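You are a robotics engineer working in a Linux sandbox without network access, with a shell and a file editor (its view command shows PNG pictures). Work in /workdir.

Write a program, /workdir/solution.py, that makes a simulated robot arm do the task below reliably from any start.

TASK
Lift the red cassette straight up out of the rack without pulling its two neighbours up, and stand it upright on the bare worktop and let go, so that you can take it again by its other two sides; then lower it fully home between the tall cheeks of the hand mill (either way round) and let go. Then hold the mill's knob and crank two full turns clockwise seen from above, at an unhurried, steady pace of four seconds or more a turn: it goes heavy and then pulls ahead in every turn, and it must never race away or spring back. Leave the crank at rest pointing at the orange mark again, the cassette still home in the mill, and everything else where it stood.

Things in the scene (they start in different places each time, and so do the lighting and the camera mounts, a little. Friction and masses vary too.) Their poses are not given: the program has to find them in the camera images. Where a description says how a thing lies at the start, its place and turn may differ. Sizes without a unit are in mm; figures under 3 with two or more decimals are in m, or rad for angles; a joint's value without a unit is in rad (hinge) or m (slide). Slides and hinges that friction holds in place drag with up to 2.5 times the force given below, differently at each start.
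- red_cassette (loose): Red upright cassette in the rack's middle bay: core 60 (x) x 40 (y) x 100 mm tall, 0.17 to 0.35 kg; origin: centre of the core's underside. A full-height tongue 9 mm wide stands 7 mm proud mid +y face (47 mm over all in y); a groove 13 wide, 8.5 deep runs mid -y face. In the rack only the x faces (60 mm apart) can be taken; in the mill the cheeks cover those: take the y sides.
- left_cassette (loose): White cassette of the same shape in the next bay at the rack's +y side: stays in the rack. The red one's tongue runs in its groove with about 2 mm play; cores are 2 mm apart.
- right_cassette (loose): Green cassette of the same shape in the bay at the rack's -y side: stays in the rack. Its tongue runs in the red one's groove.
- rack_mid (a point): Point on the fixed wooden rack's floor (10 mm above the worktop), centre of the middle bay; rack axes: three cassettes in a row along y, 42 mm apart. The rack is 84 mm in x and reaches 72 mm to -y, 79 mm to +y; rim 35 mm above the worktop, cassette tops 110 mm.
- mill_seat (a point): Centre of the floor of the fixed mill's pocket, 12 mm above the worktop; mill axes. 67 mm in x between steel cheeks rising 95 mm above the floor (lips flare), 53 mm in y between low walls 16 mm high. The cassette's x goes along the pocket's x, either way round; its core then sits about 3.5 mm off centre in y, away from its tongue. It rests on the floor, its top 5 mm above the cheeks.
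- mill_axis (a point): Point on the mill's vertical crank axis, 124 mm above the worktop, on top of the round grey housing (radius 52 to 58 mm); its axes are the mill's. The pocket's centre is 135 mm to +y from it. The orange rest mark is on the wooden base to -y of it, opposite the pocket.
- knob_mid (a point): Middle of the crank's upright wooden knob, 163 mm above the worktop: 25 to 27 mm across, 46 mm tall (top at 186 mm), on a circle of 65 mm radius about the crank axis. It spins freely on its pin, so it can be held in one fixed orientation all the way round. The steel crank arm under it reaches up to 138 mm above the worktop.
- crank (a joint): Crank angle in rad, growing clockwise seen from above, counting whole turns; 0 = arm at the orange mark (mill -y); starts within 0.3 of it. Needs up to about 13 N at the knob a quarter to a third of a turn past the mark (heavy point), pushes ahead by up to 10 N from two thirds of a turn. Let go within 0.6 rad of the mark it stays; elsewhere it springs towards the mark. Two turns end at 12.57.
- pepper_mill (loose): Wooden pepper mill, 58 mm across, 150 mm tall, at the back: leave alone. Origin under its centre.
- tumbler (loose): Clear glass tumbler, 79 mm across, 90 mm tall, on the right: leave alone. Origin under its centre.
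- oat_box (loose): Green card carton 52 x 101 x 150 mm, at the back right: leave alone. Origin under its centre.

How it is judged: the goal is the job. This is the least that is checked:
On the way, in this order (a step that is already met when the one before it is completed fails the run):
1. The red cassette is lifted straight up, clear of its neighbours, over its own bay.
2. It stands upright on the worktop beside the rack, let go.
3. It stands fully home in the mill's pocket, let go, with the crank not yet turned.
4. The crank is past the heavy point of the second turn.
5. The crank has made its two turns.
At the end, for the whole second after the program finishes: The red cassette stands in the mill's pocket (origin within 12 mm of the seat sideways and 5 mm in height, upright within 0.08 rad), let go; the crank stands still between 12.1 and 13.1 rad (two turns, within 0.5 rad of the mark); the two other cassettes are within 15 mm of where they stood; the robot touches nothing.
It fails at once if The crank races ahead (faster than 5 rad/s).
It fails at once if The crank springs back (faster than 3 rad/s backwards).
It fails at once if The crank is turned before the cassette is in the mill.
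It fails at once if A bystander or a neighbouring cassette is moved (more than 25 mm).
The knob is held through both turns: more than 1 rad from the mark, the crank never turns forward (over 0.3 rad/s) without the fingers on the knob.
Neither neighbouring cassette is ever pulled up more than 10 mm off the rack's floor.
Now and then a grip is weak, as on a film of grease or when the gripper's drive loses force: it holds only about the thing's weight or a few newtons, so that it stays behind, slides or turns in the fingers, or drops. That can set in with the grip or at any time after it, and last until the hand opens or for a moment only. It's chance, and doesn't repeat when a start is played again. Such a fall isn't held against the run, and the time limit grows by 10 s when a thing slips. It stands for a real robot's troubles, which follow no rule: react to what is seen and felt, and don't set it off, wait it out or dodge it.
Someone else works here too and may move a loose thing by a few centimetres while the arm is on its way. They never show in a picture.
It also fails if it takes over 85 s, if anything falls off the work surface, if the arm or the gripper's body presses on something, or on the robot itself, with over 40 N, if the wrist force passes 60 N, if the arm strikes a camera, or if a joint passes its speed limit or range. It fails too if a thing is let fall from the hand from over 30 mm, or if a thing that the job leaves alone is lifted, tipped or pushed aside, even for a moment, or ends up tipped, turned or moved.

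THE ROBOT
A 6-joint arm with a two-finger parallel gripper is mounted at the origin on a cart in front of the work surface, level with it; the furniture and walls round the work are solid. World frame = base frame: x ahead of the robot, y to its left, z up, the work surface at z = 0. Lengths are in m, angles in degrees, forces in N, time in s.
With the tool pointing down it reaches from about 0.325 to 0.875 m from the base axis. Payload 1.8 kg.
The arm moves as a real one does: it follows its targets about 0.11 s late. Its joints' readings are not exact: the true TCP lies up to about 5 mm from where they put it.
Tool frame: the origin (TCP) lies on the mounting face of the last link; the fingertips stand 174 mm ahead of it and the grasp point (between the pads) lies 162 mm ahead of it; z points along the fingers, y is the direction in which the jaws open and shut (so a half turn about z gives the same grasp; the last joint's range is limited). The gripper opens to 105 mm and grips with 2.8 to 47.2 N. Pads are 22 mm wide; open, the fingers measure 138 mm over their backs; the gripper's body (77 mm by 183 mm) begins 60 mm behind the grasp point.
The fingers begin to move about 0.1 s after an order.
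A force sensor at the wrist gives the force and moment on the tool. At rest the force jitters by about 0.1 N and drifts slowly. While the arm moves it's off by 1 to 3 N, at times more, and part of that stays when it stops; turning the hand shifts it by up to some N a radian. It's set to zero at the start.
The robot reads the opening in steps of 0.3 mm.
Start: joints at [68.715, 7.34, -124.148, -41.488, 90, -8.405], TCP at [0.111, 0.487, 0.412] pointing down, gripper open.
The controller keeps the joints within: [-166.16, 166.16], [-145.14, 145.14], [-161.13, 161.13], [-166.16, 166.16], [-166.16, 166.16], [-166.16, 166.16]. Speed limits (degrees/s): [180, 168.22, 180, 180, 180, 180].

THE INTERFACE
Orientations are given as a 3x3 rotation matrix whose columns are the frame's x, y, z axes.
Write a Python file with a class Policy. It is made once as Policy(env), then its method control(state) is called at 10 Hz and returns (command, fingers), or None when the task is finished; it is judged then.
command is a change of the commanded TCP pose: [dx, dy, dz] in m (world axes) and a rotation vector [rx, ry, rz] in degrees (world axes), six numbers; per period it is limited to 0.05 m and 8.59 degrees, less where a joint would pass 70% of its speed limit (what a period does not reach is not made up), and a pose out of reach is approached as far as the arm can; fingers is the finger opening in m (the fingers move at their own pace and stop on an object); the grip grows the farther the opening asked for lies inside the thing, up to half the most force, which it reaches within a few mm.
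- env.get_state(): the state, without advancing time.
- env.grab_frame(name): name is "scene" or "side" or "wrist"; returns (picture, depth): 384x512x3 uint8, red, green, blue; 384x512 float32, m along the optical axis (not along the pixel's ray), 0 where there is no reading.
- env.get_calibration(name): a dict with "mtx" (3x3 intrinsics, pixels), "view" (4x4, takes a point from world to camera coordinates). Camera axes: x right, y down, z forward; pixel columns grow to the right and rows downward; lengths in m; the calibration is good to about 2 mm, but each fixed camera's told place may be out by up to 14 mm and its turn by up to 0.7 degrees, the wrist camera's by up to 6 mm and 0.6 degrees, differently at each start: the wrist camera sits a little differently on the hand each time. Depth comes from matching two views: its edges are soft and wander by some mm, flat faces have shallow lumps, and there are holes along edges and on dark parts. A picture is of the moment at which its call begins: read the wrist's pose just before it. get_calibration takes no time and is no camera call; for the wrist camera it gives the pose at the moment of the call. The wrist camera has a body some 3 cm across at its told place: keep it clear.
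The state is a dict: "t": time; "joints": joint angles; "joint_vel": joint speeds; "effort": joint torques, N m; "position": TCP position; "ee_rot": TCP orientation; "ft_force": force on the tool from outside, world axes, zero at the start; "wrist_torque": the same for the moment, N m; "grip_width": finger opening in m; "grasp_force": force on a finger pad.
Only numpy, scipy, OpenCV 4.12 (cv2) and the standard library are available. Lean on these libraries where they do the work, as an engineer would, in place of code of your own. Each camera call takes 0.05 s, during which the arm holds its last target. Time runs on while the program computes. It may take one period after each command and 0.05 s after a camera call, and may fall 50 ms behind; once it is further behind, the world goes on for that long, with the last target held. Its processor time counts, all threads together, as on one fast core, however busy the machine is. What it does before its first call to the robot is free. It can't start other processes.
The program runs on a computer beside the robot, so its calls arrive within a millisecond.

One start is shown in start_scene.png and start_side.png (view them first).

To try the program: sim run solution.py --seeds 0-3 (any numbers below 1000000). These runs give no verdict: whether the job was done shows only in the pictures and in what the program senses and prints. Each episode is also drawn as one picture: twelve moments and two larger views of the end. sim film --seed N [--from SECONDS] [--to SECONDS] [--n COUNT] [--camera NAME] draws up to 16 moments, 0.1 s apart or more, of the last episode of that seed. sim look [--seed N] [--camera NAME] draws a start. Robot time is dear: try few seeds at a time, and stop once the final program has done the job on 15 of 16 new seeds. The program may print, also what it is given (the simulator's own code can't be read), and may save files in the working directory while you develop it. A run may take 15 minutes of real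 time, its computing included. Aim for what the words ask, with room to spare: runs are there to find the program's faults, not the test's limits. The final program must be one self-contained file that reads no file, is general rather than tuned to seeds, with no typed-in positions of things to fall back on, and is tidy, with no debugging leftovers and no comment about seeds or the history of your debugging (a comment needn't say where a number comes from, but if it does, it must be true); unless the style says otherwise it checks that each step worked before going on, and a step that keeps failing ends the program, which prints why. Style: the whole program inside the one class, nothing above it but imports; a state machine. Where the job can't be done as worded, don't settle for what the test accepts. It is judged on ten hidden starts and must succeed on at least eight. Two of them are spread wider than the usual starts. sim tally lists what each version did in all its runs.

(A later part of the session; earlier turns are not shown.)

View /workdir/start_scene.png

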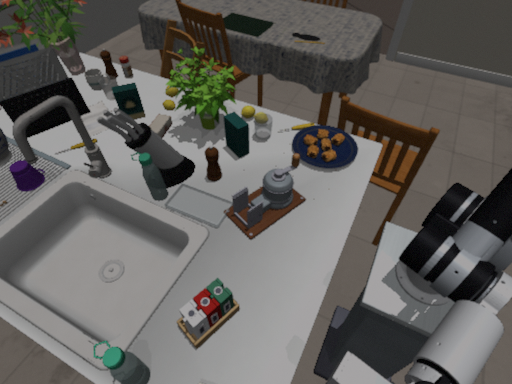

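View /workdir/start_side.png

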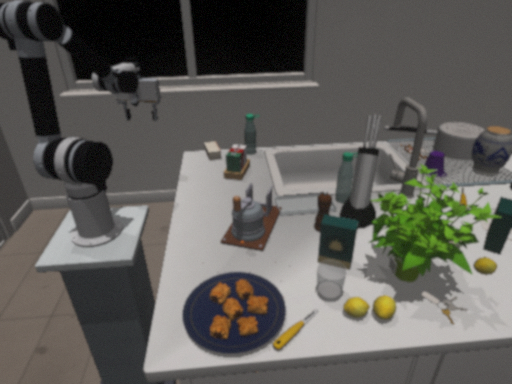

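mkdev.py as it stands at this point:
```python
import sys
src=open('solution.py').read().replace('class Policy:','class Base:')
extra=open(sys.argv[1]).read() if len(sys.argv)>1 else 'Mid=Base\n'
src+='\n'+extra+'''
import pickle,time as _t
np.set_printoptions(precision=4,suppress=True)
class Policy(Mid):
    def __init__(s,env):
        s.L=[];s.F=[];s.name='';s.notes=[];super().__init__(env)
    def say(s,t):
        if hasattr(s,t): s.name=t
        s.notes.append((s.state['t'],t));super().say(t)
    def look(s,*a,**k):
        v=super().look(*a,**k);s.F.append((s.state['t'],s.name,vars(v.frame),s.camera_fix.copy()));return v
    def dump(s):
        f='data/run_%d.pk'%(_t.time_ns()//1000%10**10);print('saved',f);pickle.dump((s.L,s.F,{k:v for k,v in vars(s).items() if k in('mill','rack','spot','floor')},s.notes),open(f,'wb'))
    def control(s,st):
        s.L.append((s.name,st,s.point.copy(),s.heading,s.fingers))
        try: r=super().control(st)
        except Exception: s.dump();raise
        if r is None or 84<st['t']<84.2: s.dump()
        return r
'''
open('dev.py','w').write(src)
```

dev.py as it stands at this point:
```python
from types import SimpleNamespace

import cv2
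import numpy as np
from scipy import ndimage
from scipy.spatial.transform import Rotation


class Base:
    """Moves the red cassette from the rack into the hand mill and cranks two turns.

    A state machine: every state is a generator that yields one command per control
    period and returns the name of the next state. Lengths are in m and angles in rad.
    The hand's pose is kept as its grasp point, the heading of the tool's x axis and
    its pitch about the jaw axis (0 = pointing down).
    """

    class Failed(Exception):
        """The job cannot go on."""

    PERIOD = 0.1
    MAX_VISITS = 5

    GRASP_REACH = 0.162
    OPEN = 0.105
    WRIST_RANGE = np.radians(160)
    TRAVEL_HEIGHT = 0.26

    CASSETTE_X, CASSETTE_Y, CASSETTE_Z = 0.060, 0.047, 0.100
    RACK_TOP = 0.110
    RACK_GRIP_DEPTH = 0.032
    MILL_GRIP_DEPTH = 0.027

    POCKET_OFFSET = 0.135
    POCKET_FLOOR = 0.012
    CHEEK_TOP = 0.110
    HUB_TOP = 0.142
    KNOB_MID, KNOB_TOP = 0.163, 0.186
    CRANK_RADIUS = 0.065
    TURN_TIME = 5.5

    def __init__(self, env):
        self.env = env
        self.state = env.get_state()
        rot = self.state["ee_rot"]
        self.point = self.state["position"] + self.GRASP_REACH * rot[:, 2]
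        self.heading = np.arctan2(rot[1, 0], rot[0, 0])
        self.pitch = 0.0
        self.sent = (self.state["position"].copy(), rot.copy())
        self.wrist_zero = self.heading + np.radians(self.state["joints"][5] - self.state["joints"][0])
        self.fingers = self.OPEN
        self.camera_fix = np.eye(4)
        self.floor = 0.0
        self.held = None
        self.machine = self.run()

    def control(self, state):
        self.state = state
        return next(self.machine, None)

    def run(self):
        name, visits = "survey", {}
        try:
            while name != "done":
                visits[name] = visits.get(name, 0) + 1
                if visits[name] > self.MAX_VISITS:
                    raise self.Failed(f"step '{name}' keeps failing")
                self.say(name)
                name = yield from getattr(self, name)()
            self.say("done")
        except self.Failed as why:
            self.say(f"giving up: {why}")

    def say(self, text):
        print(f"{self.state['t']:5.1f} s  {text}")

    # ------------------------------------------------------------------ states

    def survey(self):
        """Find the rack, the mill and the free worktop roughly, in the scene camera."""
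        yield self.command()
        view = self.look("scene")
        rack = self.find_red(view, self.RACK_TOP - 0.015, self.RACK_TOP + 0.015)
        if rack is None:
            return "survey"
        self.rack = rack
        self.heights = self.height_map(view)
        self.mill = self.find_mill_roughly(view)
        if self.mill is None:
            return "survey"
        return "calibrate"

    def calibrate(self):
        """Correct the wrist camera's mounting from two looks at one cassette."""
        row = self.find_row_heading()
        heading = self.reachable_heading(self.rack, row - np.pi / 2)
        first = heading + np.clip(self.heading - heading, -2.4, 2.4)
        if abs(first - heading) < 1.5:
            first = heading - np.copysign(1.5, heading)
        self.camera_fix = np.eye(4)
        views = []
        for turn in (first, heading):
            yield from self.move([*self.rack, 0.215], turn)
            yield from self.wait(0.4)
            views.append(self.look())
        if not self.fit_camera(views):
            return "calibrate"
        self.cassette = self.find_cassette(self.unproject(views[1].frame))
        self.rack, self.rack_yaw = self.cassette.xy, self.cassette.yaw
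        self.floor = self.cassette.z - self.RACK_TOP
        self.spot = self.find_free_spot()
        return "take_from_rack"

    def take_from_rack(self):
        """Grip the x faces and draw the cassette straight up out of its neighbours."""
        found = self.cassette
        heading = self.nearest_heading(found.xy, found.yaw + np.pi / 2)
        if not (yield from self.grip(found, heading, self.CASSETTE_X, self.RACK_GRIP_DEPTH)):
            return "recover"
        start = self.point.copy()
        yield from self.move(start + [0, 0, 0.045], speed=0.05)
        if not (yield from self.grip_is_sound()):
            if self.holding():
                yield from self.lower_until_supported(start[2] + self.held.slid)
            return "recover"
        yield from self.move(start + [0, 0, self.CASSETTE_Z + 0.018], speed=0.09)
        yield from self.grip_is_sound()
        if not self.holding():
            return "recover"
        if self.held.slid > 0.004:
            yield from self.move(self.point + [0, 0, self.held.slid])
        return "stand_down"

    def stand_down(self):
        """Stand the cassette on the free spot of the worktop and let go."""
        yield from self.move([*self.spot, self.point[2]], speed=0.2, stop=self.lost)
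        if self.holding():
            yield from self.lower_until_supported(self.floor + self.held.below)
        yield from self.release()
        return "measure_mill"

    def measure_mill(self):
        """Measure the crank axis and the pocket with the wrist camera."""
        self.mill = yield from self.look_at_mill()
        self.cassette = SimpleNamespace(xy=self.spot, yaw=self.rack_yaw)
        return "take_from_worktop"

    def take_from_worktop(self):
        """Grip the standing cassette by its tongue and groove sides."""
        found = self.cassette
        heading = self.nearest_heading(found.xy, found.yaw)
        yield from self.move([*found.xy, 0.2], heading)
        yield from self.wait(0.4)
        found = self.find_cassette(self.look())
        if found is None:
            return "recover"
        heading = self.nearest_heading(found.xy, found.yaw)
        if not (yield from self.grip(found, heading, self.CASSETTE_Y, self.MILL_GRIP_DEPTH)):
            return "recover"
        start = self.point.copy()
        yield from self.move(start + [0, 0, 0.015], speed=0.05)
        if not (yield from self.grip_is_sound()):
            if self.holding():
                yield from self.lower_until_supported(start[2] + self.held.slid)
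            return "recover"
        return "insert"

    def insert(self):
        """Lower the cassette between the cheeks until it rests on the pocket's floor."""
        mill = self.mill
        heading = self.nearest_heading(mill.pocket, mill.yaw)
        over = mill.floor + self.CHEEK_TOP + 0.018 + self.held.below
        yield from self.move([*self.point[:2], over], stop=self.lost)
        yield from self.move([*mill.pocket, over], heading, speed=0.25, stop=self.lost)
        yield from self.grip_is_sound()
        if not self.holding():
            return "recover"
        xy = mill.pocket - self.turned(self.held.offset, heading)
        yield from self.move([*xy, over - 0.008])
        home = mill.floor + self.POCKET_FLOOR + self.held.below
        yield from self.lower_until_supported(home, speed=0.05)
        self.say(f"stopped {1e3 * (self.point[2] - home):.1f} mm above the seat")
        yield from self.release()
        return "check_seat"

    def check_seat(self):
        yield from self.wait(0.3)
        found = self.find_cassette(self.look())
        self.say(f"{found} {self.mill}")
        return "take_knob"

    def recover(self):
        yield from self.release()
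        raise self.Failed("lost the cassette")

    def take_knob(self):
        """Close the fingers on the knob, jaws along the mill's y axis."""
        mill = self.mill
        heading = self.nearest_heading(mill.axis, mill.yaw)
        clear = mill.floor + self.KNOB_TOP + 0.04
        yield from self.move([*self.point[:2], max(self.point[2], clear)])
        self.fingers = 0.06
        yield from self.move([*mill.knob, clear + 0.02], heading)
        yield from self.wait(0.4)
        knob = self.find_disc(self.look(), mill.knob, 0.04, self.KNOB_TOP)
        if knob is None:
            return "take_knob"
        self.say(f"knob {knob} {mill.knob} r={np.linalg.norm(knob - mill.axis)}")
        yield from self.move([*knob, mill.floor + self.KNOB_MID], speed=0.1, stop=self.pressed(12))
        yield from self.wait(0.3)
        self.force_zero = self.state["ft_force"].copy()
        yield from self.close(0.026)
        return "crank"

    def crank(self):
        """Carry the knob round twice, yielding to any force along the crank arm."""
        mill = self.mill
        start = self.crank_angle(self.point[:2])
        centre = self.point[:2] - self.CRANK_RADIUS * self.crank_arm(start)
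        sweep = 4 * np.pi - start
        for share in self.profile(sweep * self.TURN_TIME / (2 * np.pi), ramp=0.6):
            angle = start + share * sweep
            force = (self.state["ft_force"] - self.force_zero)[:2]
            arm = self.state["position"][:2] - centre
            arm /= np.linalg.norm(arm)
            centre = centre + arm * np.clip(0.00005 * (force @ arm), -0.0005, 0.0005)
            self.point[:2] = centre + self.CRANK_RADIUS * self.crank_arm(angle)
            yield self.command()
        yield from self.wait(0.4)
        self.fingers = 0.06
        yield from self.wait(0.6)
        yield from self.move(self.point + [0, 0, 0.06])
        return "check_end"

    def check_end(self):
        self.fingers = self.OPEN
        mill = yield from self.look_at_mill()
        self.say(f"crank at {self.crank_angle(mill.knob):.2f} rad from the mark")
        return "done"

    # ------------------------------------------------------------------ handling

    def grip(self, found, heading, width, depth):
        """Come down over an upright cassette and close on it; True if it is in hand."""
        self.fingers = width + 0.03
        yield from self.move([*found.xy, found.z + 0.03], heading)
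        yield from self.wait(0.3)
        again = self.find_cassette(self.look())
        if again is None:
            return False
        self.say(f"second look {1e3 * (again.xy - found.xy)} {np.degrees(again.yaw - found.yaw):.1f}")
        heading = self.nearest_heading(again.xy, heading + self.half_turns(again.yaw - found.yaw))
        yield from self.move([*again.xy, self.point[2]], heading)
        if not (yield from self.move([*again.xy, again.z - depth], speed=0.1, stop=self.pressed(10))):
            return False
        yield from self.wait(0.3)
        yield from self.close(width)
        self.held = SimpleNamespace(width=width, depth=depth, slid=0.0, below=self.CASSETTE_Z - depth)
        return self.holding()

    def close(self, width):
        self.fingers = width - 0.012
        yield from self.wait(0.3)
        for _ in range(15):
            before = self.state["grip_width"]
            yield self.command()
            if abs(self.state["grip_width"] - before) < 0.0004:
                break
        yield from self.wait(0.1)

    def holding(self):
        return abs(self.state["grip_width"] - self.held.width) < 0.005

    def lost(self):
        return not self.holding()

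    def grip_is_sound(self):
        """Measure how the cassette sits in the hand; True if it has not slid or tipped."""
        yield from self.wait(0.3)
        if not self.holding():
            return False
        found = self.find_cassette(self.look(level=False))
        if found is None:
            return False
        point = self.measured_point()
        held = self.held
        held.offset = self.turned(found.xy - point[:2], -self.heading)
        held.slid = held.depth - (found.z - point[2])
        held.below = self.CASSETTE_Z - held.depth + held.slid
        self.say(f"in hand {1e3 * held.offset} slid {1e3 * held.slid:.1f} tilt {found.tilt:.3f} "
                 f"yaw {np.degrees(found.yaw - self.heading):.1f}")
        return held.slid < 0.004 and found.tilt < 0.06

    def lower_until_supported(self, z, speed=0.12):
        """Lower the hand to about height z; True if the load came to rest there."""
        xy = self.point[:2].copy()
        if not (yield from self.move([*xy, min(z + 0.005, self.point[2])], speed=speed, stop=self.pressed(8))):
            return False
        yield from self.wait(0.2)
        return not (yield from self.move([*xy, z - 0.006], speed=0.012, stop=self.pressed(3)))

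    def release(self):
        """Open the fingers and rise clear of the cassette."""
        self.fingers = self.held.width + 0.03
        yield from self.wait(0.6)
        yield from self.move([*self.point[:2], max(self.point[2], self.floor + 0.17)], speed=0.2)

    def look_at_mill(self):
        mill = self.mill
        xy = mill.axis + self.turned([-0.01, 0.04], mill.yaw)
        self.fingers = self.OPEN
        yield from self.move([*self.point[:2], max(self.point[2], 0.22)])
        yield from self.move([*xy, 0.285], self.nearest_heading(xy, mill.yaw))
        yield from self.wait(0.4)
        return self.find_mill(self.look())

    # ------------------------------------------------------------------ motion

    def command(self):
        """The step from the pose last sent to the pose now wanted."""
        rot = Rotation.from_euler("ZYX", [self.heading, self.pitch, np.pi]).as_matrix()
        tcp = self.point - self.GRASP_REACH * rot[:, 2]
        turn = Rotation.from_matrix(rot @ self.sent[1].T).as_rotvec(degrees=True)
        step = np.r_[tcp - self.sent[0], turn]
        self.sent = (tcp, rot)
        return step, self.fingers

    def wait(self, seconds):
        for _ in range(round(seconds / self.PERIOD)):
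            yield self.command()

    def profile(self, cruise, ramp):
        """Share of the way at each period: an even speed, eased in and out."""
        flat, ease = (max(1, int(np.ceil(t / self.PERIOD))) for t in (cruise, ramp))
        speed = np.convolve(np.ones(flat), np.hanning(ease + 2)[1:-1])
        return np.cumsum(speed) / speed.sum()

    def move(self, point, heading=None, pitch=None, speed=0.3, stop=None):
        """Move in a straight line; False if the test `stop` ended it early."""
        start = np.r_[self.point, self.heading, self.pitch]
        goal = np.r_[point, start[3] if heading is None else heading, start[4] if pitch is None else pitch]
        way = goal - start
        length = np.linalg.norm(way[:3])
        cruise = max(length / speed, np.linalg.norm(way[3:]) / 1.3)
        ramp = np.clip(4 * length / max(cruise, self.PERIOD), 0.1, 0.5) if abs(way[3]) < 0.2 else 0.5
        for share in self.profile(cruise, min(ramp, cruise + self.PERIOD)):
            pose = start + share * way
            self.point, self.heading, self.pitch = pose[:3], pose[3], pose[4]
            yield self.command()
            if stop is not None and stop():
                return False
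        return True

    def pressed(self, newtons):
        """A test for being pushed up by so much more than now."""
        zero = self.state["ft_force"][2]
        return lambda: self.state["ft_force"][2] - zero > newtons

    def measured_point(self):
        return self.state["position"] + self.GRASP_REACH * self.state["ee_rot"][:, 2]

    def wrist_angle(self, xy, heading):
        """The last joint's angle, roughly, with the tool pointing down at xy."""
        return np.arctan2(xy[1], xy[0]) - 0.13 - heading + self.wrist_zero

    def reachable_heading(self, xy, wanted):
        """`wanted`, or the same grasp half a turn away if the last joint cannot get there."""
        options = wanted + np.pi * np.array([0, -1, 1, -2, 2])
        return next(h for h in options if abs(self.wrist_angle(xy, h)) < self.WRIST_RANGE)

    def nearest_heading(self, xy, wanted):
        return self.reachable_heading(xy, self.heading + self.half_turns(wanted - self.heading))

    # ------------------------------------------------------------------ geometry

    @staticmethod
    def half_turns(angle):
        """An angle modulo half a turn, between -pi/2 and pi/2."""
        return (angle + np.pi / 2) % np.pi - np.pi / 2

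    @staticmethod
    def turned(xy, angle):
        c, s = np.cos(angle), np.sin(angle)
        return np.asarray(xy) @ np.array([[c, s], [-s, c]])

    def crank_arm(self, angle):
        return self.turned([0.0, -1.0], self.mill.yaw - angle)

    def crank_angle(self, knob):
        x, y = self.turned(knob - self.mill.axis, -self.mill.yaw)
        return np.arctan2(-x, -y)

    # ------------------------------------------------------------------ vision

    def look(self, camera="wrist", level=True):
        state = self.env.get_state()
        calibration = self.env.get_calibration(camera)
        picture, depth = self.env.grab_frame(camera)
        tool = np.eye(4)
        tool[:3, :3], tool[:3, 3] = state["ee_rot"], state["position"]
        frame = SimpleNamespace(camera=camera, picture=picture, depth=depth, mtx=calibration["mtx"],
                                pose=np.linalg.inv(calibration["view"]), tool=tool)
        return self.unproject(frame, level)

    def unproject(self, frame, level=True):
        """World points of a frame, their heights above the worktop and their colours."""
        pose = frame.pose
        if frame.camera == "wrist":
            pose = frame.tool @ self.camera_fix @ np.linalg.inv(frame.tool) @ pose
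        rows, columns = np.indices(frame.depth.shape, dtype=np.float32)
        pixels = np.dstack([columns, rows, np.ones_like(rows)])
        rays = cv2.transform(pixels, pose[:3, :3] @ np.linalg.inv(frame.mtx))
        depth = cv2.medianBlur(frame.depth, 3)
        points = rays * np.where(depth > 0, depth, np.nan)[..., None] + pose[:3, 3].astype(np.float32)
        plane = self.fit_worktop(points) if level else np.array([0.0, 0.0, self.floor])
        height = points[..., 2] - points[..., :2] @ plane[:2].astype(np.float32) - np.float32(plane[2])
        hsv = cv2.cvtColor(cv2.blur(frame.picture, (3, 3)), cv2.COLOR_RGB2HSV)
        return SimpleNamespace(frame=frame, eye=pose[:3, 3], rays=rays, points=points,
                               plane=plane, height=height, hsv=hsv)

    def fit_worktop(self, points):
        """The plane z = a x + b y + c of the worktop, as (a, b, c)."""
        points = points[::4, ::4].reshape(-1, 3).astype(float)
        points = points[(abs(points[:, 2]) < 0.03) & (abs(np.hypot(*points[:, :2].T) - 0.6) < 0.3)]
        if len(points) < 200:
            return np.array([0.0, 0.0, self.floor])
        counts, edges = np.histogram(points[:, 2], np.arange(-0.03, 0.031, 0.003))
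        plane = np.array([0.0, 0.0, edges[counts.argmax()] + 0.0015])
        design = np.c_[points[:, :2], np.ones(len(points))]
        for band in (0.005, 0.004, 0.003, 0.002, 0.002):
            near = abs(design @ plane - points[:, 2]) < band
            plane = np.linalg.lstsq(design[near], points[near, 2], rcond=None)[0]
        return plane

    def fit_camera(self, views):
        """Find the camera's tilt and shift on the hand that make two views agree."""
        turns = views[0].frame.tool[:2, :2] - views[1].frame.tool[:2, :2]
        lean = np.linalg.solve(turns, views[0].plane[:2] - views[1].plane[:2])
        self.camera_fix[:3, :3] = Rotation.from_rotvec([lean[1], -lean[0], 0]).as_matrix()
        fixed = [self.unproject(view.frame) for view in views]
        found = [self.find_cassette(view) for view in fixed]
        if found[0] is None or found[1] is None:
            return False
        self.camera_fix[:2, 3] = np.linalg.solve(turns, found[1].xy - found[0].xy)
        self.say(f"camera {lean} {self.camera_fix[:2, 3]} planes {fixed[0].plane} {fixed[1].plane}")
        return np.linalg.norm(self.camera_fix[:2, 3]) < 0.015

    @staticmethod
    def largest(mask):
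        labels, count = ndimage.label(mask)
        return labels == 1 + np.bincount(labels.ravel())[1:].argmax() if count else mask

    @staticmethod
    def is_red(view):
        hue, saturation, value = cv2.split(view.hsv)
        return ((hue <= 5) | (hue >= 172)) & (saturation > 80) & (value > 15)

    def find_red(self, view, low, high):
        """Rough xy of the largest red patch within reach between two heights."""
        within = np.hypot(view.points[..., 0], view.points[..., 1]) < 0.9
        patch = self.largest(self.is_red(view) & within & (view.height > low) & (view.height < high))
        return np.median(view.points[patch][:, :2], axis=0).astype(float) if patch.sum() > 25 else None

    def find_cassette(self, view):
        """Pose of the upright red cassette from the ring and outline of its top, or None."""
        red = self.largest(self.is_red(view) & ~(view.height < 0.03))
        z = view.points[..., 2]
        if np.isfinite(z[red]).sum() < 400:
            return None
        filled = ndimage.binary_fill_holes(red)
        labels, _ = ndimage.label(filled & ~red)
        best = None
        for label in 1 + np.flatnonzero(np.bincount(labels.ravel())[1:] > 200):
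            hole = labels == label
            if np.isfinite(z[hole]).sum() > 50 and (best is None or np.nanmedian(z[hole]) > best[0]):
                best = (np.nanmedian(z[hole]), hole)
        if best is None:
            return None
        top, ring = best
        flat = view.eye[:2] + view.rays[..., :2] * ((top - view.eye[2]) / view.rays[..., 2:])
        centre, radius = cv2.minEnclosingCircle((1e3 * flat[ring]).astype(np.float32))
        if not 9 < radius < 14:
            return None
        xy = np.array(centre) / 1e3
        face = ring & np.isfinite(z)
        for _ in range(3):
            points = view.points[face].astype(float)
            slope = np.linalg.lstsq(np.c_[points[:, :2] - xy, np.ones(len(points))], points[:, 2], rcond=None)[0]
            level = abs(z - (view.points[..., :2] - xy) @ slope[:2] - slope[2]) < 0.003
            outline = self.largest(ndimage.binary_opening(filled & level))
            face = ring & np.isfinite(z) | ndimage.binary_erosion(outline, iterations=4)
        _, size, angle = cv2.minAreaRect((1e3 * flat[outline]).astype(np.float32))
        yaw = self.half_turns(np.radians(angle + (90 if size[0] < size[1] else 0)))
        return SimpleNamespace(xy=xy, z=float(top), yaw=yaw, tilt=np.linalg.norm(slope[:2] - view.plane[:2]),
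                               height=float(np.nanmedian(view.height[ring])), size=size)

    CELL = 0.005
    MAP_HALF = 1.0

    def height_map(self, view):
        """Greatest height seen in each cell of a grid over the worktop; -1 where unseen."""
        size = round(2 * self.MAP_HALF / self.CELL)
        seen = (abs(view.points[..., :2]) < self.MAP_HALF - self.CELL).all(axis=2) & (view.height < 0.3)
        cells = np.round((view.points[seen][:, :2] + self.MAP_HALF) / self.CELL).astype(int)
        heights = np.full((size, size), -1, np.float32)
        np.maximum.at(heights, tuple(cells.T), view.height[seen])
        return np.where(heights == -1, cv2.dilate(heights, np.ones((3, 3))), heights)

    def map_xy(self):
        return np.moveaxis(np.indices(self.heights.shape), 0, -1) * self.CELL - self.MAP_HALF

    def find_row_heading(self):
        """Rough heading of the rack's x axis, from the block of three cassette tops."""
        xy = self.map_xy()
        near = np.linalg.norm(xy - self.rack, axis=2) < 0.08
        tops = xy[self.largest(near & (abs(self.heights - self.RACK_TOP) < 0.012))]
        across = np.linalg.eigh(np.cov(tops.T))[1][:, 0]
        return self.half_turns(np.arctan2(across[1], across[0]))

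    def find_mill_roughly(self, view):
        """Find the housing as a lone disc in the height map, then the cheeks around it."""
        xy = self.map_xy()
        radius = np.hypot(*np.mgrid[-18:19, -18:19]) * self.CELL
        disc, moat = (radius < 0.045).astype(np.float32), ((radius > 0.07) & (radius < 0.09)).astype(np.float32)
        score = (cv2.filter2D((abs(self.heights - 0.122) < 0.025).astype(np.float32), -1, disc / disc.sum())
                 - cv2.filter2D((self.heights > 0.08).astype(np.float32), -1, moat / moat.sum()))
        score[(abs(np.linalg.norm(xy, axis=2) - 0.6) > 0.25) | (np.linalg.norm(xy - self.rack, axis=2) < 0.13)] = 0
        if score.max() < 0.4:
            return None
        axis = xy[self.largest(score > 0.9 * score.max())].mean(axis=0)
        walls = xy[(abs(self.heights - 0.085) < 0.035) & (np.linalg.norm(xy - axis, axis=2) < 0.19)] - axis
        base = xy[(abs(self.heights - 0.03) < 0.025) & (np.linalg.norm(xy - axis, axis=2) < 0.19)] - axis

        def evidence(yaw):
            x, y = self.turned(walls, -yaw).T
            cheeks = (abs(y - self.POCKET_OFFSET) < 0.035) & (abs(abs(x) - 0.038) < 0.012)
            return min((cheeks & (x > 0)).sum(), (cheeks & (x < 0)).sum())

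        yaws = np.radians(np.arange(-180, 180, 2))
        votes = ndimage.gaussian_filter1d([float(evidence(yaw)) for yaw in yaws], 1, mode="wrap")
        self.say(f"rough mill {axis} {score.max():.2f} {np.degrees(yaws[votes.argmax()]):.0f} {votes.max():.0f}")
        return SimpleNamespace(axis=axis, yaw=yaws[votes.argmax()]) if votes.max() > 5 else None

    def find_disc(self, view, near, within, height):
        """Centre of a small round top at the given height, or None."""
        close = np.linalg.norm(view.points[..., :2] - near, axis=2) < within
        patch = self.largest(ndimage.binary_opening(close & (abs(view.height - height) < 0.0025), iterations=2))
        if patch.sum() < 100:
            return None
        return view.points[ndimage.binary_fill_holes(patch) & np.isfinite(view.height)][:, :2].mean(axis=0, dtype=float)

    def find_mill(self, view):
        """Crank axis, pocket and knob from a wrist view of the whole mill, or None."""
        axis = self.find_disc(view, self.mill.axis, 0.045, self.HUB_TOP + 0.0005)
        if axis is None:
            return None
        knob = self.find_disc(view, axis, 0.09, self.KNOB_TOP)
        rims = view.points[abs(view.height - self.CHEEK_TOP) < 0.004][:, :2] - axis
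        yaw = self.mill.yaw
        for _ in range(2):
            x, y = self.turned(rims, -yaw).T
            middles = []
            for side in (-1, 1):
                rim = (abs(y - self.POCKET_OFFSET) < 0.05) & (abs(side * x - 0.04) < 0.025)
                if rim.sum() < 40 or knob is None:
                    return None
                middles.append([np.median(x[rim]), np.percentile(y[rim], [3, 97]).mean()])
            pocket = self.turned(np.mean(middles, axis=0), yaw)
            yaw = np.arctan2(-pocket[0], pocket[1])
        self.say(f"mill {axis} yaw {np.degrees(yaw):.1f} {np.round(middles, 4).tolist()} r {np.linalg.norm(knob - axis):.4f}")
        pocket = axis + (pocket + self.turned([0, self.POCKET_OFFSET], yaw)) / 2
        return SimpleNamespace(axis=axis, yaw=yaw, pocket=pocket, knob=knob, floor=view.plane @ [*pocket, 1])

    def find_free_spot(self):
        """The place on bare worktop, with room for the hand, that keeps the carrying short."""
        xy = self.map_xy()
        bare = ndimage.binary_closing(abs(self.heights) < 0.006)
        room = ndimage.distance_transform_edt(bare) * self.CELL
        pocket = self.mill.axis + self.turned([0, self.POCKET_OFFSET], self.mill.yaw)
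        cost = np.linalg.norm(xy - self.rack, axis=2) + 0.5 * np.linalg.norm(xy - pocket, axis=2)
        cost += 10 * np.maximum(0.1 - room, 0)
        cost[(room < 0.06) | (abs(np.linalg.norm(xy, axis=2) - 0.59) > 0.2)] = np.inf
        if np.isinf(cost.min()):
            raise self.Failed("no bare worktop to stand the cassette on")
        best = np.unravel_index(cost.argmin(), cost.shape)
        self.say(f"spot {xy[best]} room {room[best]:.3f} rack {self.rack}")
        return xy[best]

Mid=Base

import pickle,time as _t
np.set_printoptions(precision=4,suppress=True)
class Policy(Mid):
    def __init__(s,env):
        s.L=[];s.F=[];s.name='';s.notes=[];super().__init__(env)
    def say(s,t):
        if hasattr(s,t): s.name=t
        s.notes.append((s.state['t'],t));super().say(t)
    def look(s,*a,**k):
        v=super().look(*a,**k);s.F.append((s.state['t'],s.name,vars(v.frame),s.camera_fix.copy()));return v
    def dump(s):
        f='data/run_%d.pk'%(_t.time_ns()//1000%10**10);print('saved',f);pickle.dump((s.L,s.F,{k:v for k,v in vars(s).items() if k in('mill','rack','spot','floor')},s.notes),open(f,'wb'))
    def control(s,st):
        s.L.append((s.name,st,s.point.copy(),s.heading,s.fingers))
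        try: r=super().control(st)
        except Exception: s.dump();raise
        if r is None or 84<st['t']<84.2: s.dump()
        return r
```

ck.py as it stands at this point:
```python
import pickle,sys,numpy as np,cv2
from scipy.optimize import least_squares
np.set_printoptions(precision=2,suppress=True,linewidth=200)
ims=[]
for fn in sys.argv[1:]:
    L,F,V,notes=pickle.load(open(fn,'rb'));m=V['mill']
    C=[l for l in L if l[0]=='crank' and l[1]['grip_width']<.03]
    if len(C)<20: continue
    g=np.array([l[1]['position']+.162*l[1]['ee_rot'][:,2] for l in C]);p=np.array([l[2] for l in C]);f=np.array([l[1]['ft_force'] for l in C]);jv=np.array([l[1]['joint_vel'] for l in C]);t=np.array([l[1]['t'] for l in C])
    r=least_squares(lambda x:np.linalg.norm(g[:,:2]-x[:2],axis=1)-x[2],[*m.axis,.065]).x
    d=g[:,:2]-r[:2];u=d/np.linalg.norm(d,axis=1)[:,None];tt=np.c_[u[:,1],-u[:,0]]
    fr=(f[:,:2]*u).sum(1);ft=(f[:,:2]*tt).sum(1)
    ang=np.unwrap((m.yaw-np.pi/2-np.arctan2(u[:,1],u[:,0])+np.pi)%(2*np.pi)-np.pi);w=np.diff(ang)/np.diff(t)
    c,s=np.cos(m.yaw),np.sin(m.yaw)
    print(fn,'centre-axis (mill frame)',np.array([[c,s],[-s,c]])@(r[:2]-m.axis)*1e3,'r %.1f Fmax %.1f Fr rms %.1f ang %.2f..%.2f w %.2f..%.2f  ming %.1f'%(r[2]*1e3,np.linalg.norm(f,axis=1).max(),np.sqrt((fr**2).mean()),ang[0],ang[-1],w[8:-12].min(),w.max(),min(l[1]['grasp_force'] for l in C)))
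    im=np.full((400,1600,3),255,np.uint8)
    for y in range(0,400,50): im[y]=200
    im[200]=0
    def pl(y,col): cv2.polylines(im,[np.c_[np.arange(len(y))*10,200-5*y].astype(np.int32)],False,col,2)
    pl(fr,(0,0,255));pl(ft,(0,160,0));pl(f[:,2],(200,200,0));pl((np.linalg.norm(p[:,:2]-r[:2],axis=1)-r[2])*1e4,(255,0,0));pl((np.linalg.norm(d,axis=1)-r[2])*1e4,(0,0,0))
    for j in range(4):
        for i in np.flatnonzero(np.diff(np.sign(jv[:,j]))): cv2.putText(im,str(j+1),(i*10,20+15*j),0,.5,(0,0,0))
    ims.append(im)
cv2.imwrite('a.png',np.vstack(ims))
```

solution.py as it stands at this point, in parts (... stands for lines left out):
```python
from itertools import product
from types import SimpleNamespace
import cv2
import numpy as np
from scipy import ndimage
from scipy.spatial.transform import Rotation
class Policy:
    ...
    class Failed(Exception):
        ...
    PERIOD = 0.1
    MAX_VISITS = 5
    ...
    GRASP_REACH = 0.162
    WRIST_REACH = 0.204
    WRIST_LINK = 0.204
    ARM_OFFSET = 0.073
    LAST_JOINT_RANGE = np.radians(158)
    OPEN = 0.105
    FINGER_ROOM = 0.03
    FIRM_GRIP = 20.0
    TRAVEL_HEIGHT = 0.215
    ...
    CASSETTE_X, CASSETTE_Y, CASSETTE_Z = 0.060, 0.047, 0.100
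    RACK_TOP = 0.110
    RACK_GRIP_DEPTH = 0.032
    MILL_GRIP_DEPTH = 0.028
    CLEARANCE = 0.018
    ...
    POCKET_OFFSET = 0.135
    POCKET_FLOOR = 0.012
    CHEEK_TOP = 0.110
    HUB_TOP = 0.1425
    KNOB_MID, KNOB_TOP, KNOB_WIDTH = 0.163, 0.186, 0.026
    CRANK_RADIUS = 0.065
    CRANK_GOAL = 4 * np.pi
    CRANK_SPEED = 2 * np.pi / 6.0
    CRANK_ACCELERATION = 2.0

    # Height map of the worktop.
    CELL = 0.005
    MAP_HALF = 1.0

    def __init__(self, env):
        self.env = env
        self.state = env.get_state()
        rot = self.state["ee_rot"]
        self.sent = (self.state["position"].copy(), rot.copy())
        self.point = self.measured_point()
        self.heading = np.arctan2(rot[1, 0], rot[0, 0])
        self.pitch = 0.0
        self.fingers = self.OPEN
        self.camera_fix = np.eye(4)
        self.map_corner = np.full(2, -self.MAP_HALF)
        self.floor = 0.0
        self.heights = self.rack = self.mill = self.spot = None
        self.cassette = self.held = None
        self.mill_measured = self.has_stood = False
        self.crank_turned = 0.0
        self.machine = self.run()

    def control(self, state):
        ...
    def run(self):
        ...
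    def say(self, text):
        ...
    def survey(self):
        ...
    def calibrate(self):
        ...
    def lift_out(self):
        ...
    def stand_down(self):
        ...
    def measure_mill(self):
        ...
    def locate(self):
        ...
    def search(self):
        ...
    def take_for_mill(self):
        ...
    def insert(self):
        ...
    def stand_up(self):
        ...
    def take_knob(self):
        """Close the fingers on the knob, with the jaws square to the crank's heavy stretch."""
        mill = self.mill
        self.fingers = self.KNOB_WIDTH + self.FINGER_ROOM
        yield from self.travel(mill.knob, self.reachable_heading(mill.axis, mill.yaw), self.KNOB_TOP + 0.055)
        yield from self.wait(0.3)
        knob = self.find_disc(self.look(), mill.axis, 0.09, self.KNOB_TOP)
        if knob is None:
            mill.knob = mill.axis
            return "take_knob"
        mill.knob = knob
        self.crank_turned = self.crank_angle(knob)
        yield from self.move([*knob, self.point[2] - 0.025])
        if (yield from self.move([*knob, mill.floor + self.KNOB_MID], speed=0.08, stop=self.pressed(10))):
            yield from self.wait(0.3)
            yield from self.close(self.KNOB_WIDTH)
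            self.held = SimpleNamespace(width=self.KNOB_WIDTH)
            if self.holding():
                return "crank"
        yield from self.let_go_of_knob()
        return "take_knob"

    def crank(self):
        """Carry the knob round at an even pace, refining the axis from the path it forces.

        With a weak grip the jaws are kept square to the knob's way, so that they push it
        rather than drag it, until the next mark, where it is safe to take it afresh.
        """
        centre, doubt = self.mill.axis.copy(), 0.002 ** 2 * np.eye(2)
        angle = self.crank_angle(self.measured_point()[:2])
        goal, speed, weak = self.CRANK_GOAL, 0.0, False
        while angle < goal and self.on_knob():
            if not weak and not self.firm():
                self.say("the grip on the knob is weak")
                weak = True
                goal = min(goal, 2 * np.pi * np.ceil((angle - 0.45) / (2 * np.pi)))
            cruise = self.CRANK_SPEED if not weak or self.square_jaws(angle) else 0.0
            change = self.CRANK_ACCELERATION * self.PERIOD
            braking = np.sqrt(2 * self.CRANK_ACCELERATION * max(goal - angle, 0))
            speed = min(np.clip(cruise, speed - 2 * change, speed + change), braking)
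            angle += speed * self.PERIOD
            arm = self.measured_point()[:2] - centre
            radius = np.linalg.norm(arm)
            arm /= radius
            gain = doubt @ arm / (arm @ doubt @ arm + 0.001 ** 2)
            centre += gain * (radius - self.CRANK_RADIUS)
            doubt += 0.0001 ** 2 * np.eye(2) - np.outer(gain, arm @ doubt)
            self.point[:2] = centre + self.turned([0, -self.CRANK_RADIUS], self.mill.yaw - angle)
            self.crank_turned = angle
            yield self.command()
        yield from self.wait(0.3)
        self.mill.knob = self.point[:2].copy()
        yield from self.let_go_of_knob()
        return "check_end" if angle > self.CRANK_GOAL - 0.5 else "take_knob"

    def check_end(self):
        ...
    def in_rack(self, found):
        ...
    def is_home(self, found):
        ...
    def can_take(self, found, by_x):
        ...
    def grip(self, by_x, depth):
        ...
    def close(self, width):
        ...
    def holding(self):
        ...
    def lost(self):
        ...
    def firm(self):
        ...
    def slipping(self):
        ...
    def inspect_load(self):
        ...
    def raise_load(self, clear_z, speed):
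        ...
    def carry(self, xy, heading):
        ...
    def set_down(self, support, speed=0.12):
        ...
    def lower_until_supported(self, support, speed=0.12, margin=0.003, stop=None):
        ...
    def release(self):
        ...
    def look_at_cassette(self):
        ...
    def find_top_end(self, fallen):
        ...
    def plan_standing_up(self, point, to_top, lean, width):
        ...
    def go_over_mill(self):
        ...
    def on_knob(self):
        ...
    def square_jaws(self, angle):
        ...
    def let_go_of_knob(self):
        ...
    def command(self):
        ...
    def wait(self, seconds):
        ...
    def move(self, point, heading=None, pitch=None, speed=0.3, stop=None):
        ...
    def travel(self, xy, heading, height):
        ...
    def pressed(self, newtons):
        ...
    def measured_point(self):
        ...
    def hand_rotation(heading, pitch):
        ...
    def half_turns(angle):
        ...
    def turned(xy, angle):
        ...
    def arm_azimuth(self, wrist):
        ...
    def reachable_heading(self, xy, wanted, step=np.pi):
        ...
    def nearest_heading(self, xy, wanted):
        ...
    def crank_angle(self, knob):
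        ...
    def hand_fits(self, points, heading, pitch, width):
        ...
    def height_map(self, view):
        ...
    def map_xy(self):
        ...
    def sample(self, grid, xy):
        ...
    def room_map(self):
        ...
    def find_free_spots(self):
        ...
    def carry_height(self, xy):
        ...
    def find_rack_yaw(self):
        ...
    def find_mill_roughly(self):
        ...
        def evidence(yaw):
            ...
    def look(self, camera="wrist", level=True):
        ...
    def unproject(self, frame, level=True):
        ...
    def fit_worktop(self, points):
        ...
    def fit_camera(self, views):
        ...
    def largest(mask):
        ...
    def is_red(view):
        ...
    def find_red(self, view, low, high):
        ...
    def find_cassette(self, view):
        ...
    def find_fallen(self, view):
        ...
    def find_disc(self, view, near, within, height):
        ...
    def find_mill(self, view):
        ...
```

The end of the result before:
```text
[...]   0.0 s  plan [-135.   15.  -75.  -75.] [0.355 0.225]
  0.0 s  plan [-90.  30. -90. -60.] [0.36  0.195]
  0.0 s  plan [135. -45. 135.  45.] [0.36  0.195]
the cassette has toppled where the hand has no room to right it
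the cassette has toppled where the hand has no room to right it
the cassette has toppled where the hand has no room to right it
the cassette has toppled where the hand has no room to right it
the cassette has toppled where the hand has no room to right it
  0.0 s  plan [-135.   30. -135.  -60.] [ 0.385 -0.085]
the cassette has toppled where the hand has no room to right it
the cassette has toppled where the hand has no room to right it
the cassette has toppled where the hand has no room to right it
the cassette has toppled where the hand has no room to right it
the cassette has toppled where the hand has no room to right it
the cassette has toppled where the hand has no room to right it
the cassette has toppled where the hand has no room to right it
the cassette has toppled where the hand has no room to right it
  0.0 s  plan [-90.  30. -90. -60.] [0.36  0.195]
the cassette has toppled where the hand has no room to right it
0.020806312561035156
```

```bash
cd /workdir; python3 mkdev.py; sim run dev.py --seeds 2-5 | tee out.txt; python3 ck.py $(grep -o 'data/run.*pk' out.txt)
```

View /workdir/a.png

```text
seed 2: ran (50.5 s)
  peaks (forces smoothed over 0.04 s; joint_speed as a share of its limit): {'wrist_N': 43.02, 'joint_speed': 0.54}
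  printed:
      0.0 s  survey
      0.1 s  calibrate
      4.8 s  lift_out
      9.9 s  stand_down
     15.2 s  measure_mill
     17.3 s  mill [ 0.5186 -0.1204] yaw -19.5 [[-0.0389, 0.1337], [0.0392, 0.1333]] r 0.0638
     17.3 s  mill [ 0.5188 -0.1206] yaw -19.3 [[-0.0391, 0.1341], [0.0394, 0.134]] r 0.0640
     17.3 s  mill [ 0.5187 -0.1206] yaw -19.4 [[-0.0391, 0.1344], [0.0396, 0.1336]] r 0.0639
     17.3 s  locate
     19.4 s  take_for_mill
     23.8 s  insert
     30.1 s  locate
     30.6 s  take_knob
     34.0 s  crank
     47.9 s  check_end
     49.1 s  the crank rests at 12.53 rad
     49.1 s  done
    saved data/run_4624579189.pk
seed 3: ran (50.5 s)
  peaks (forces smoothed over 0.04 s; joint_speed as a share of its limit): {'wrist_N': 39.65, 'joint_speed': 0.54}
  printed:
      0.0 s  survey
      0.1 s  calibrate
      4.9 s  lift_out
     10.0 s  stand_down
     15.4 s  measure_mill
     17.6 s  mill [ 0.5446 -0.0822] yaw 3.4 [[-0.0394, 0.1337], [0.0394, 0.1336]] r 0.0639
     17.6 s  mill [ 0.5446 -0.0822] yaw 3.4 [[-0.0392, 0.1341], [0.0392, 0.1334]] r 0.0638
     17.6 s  mill [ 0.5446 -0.0822] yaw 3.4 [[-0.0391, 0.1335], [0.0394, 0.1337]] r 0.0642
     17.6 s  locate
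     19.4 s  take_for_mill
     23.6 s  insert
     29.8 s  locate
     30.6 s  take_knob
     34.0 s  crank
     47.9 s  check_end
     49.1 s  the crank rests at 12.53 rad
     49.1 s  done
    saved data/run_4624675936.pk
seed 4: ran (49.3 s)
  peaks (forces smoothed over 0.04 s; joint_speed as a share of its limit): {'wrist_N': 42.93, 'joint_speed': 0.52}
  printed:
      0.0 s  survey
      0.1 s  calibrate
      4.9 s  lift_out
     10.0 s  stand_down
     15.2 s  measure_mill
     17.1 s  mill [ 0.567  -0.0989] yaw -19.5 [[-0.0392, 0.1341], [0.0395, 0.1341]] r 0.0641
     17.1 s  mill [ 0.5667 -0.0989] yaw -19.5 [[-0.0394, 0.1344], [0.0395, 0.1348]] r 0.0639
     17.1 s  mill [ 0.5671 -0.0989] yaw -19.4 [[-0.0393, 0.1341], [0.0395, 0.1346]] r 0.0642
     17.1 s  locate
     18.8 s  take_for_mill
     23.1 s  insert
     29.1 s  locate
     29.6 s  take_knob
     33.0 s  crank
     46.6 s  check_end
     48.0 s  the crank rests at 12.53 rad
     48.0 s  done
    saved data/run_4630765391.pk
seed 5: ran (50.55 s)
  peaks (forces smoothed over 0.04 s; joint_speed as a share of its limit): {'wrist_N': 40.6, 'joint_speed': 0.52}
  printed:
      0.0 s  survey
      0.1 s  calibrate
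      4.9 s  lift_out
     10.3 s  stand_down
     15.8 s  measure_mill
     17.9 s  mill [ 0.5566 -0.0691] yaw -10.5 [[-0.0391, 0.1339], [0.0391, 0.1331]] r 0.0639
     17.9 s  mill [ 0.5568 -0.0691] yaw -10.4 [[-0.0392, 0.1337], [0.0391, 0.1336]] r 0.0639
     17.9 s  mill [ 0.5567 -0.0692] yaw -10.5 [[-0.0393, 0.1345], [0.0393, 0.1331]] r 0.0638
     17.9 s  locate
     19.5 s  take_for_mill
     23.8 s  insert
     29.9 s  locate
     30.6 s  take_knob
     34.0 s  crank
     47.9 s  check_end
     49.2 s  the crank rests at 12.54 rad
     49.2 s  done
    saved data/run_4627524114.pk
seed 2 drawn, picture: /workdir/pics/film_12_2.png
seed 3 drawn, picture: /workdir/pics/film_12_3.png
seed 4 drawn, picture: /workdir/pics/film_12_4.png
seed 5 drawn, picture: /workdir/pics/film_12_5.png
4 run
data/run_4624579189.pk centre-axis (mill frame) [ 3.28 -0.48] r 65.2 Fmax 44.8 Fr rms 16.0 ang 0.10..12.50 w 0.80..1.24  ming 23.0
data/run_4624675936.pk centre-axis (mill frame) [ 2.74 -1.16] r 65.2 Fmax 38.4 Fr rms 15.1 ang 0.10..12.48 w 0.81..1.26  ming 22.9
data/run_4630765391.pk centre-axis (mill frame) [ 2.64 -0.93] r 65.2 Fmax 44.0 Fr rms 15.6 ang 0.24..12.50 w 0.83..1.24  ming 23.4
data/run_4627524114.pk centre-axis (mill frame) [ 2.37 -0.78] r 65.1 Fmax 41.8 Fr rms 14.1 ang 0.01..12.52 w 0.85..1.21  ming 23.2
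```

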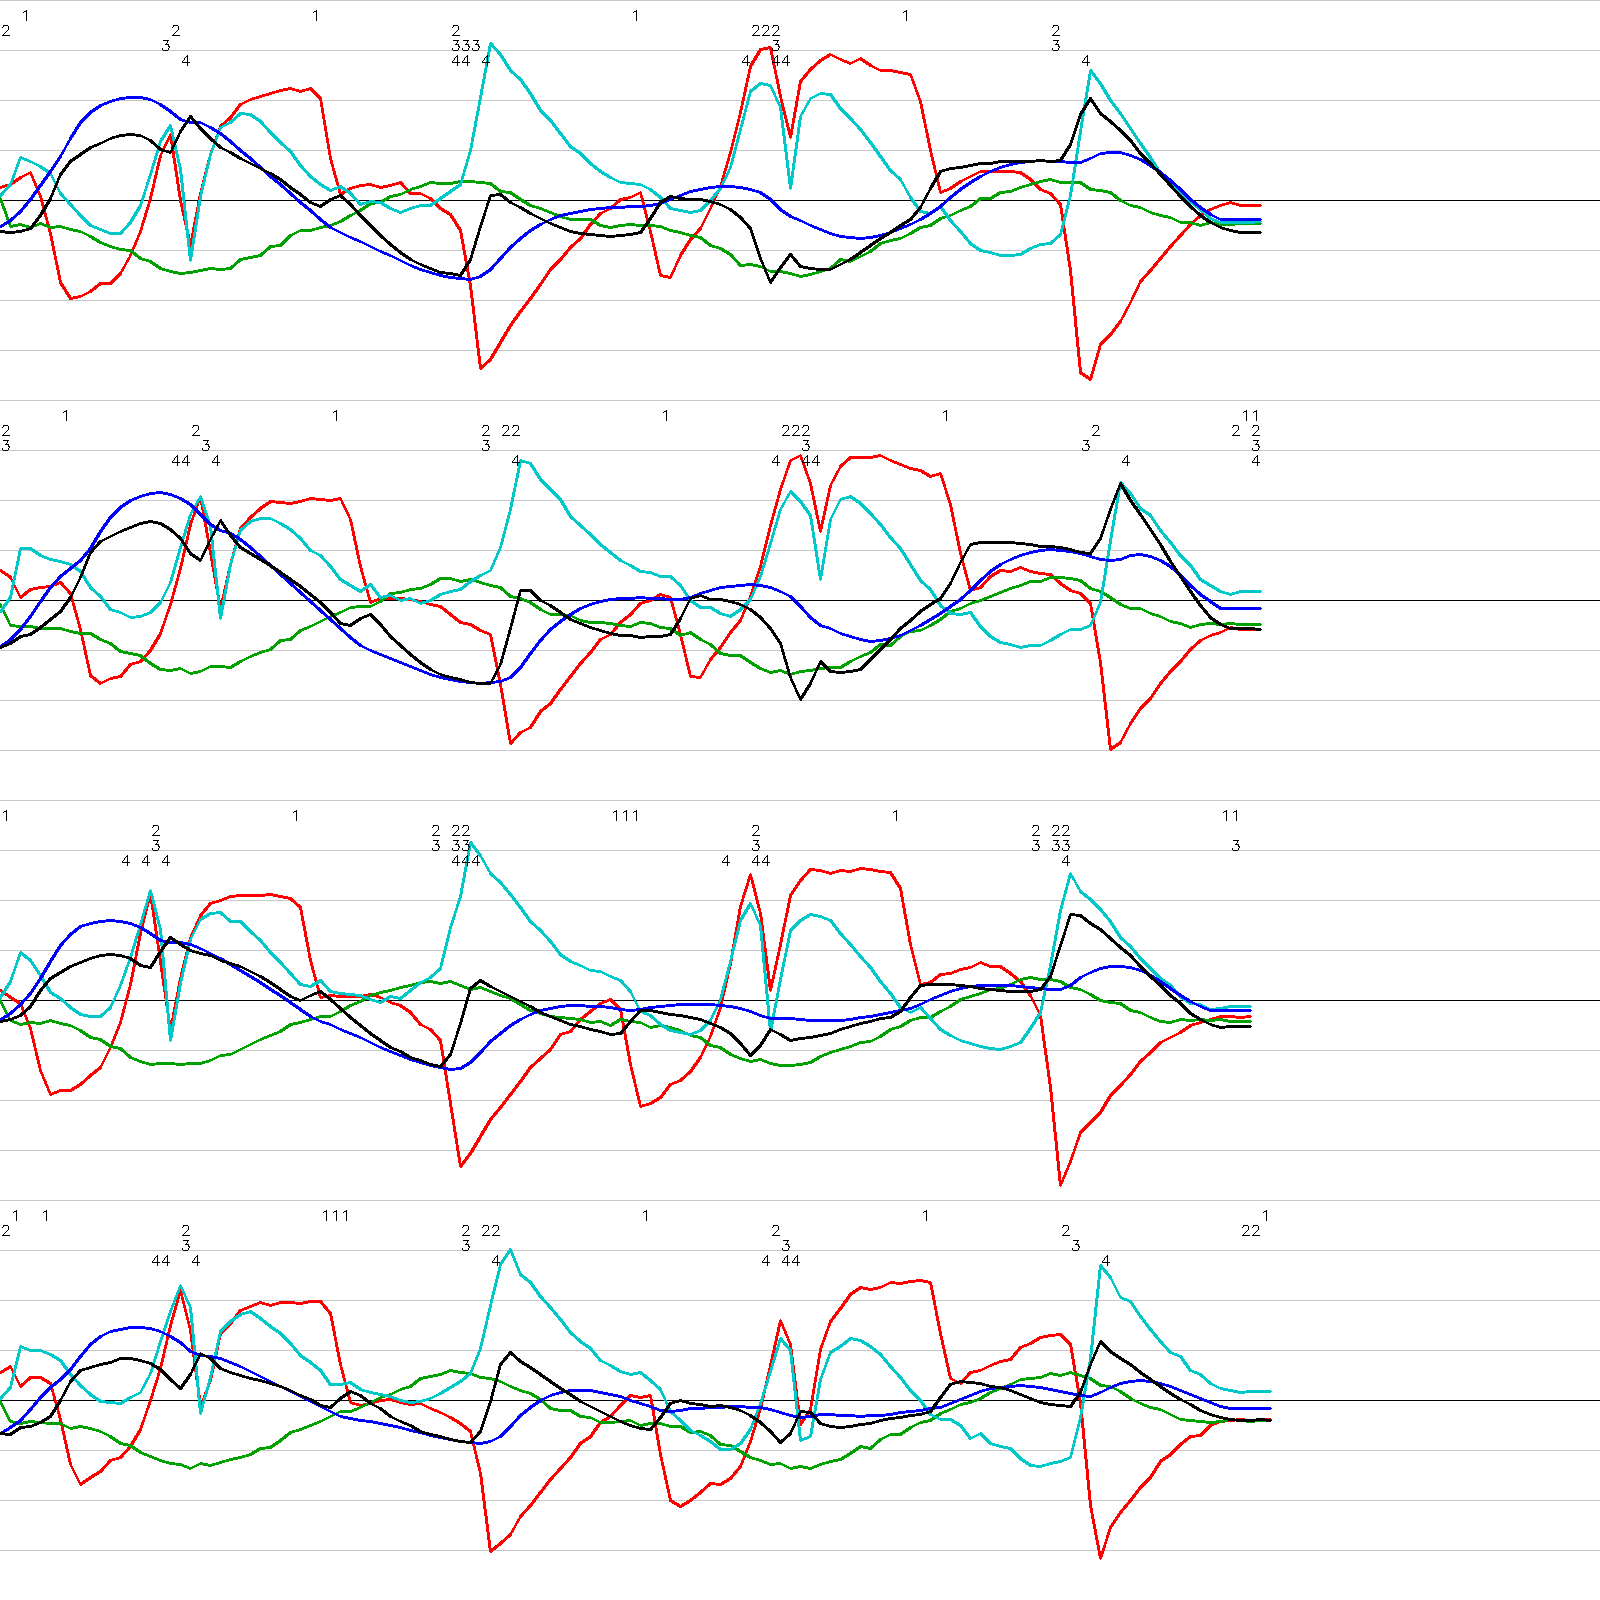

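```bash
cd /workdir; python3 - <<'E'
s=open('solution.py').read()
s=s.replace('''    CRANK_ACCELERATION = 2.0
''','''    CRANK_ACCELERATION = 2.0
    YIELD_RADIAL = YIELD_VERTICAL = 0.00006
    YIELD_SMOOTHING = 0.6
''')
s=s.replace('''            self.point[:2] = centre + self.turned([0, -self.CRANK_RADIUS], self.mill.yaw - angle)
''','''            force = self.state["ft_force"] - self.force_zero
            wanted = np.array([self.YIELD_RADIAL * (force[:2] @ arm), self.YIELD_VERTICAL * force[2]])
            give += self.YIELD_SMOOTHING * (wanted - give)
            self.point = np.r_[centre + self.turned([0, -self.CRANK_RADIUS - give[0]], self.mill.yaw - angle),
                               z + give[1]]
''')
s=s.replace('''        goal, speed, weak = self.CRANK_GOAL, 0.0, False
''','''        goal, speed, weak = self.CRANK_GOAL, 0.0, False
        z, give = self.point[2], np.zeros(2)
''')
s=s.replace('''            yield from self.close(self.KNOB_WIDTH)
''','''            self.force_zero = self.state["ft_force"].copy()
            yield from self.close(self.KNOB_WIDTH)
''')
s=s.replace("self.cassette = self.held = None","self.cassette = self.held = self.force_zero = None")
open('solution.py','w').write(s)
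E
cat > x1.py <<'E'
class Mid(Base):
    CRANK_GOAL=14*np.pi
    G=[(4,4,1),(7,7,.7),(12,12,.4),(20,20,.25),(12,4,.6),(4,12,.6),(12,12,.8)]
    def command(s):
        g=s.G[int(np.clip(s.crank_turned/2/np.pi,0,6))]
        if np.linalg.norm(s.state['ft_force'])>45: s.G=[(4,4,.5)]*7;print('abort gains')
        s.YIELD_RADIAL,s.YIELD_VERTICAL,s.YIELD_SMOOTHING=g[0]*1e-5,g[1]*1e-5,g[2]
        return super().command()
E
python3 mkdev.py x1.py; sim run dev.py --seeds 2 | tee out.txt; sed -i 's/np.arange(len(y))\*10/np.arange(len(y))*sx/; s/(i\*10,20+15\*j)/(int(i*sx),20+15*j)/; s/    im\[200\]=0/    im[200]=0;sx=1600\/len(g)/' ck.py; cat >> ck.py <<'E'
for k in range(int(ang[-1]/6.2)):
    m=(ang//(2*np.pi))==k;n=np.linalg.norm(f[m],axis=1);print(k,'max %.0f rms %.1f  r %.1f z %.1f'%(n.max(),np.sqrt((n**2).mean()),fr[m].std(),f[m,2].std()))
E
python3 ck.py $(grep -o 'data/run.*pk' out.txt)
```

View /workdir/a.png

```text
seed 2: ran (80.5 s)
  peaks (forces smoothed over 0.04 s; joint_speed as a share of its limit): {'wrist_N': 41.83, 'joint_speed': 0.54}
  printed:
      0.0 s  survey
      0.1 s  calibrate
      4.8 s  lift_out
      9.9 s  stand_down
     15.2 s  measure_mill
     17.3 s  mill [ 0.5186 -0.1204] yaw -19.5 [[-0.0389, 0.1337], [0.0393, 0.1333]] r 0.0638
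     17.3 s  mill [ 0.5188 -0.1206] yaw -19.3 [[-0.0391, 0.1341], [0.0394, 0.134]] r 0.0640
     17.3 s  mill [ 0.5187 -0.1206] yaw -19.4 [[-0.0391, 0.1344], [0.0396, 0.1336]] r 0.0639
     17.3 s  locate
     19.4 s  take_for_mill
     23.8 s  insert
     30.1 s  locate
     30.6 s  take_knob
     34.0 s  crank
     77.8 s  check_end
     79.2 s  the crank rests at 43.99 rad
     79.2 s  done
    saved data/run_4773928105.pk
seed 2 drawn, picture: /workdir/pics/film_13_2.png
1 run
data/run_4773928105.pk centre-axis (mill frame) [ 3.54 -0.2 ] r 65.1 Fmax 42.5 Fr rms 13.2 ang 0.11..43.96 w 0.84..1.55  ming 23.1
0 max 41 rms 17.1  r 12.2 z 7.4
1 max 42 rms 18.5  r 14.3 z 7.4
2 max 40 rms 17.1  r 13.2 z 7.2
3 max 37 rms 15.2  r 10.8 z 7.1
4 max 39 rms 16.9  r 11.1 z 7.9
5 max 41 rms 19.5  r 16.4 z 7.0
6 max 43 rms 17.1  r 12.2 z 7.7
```

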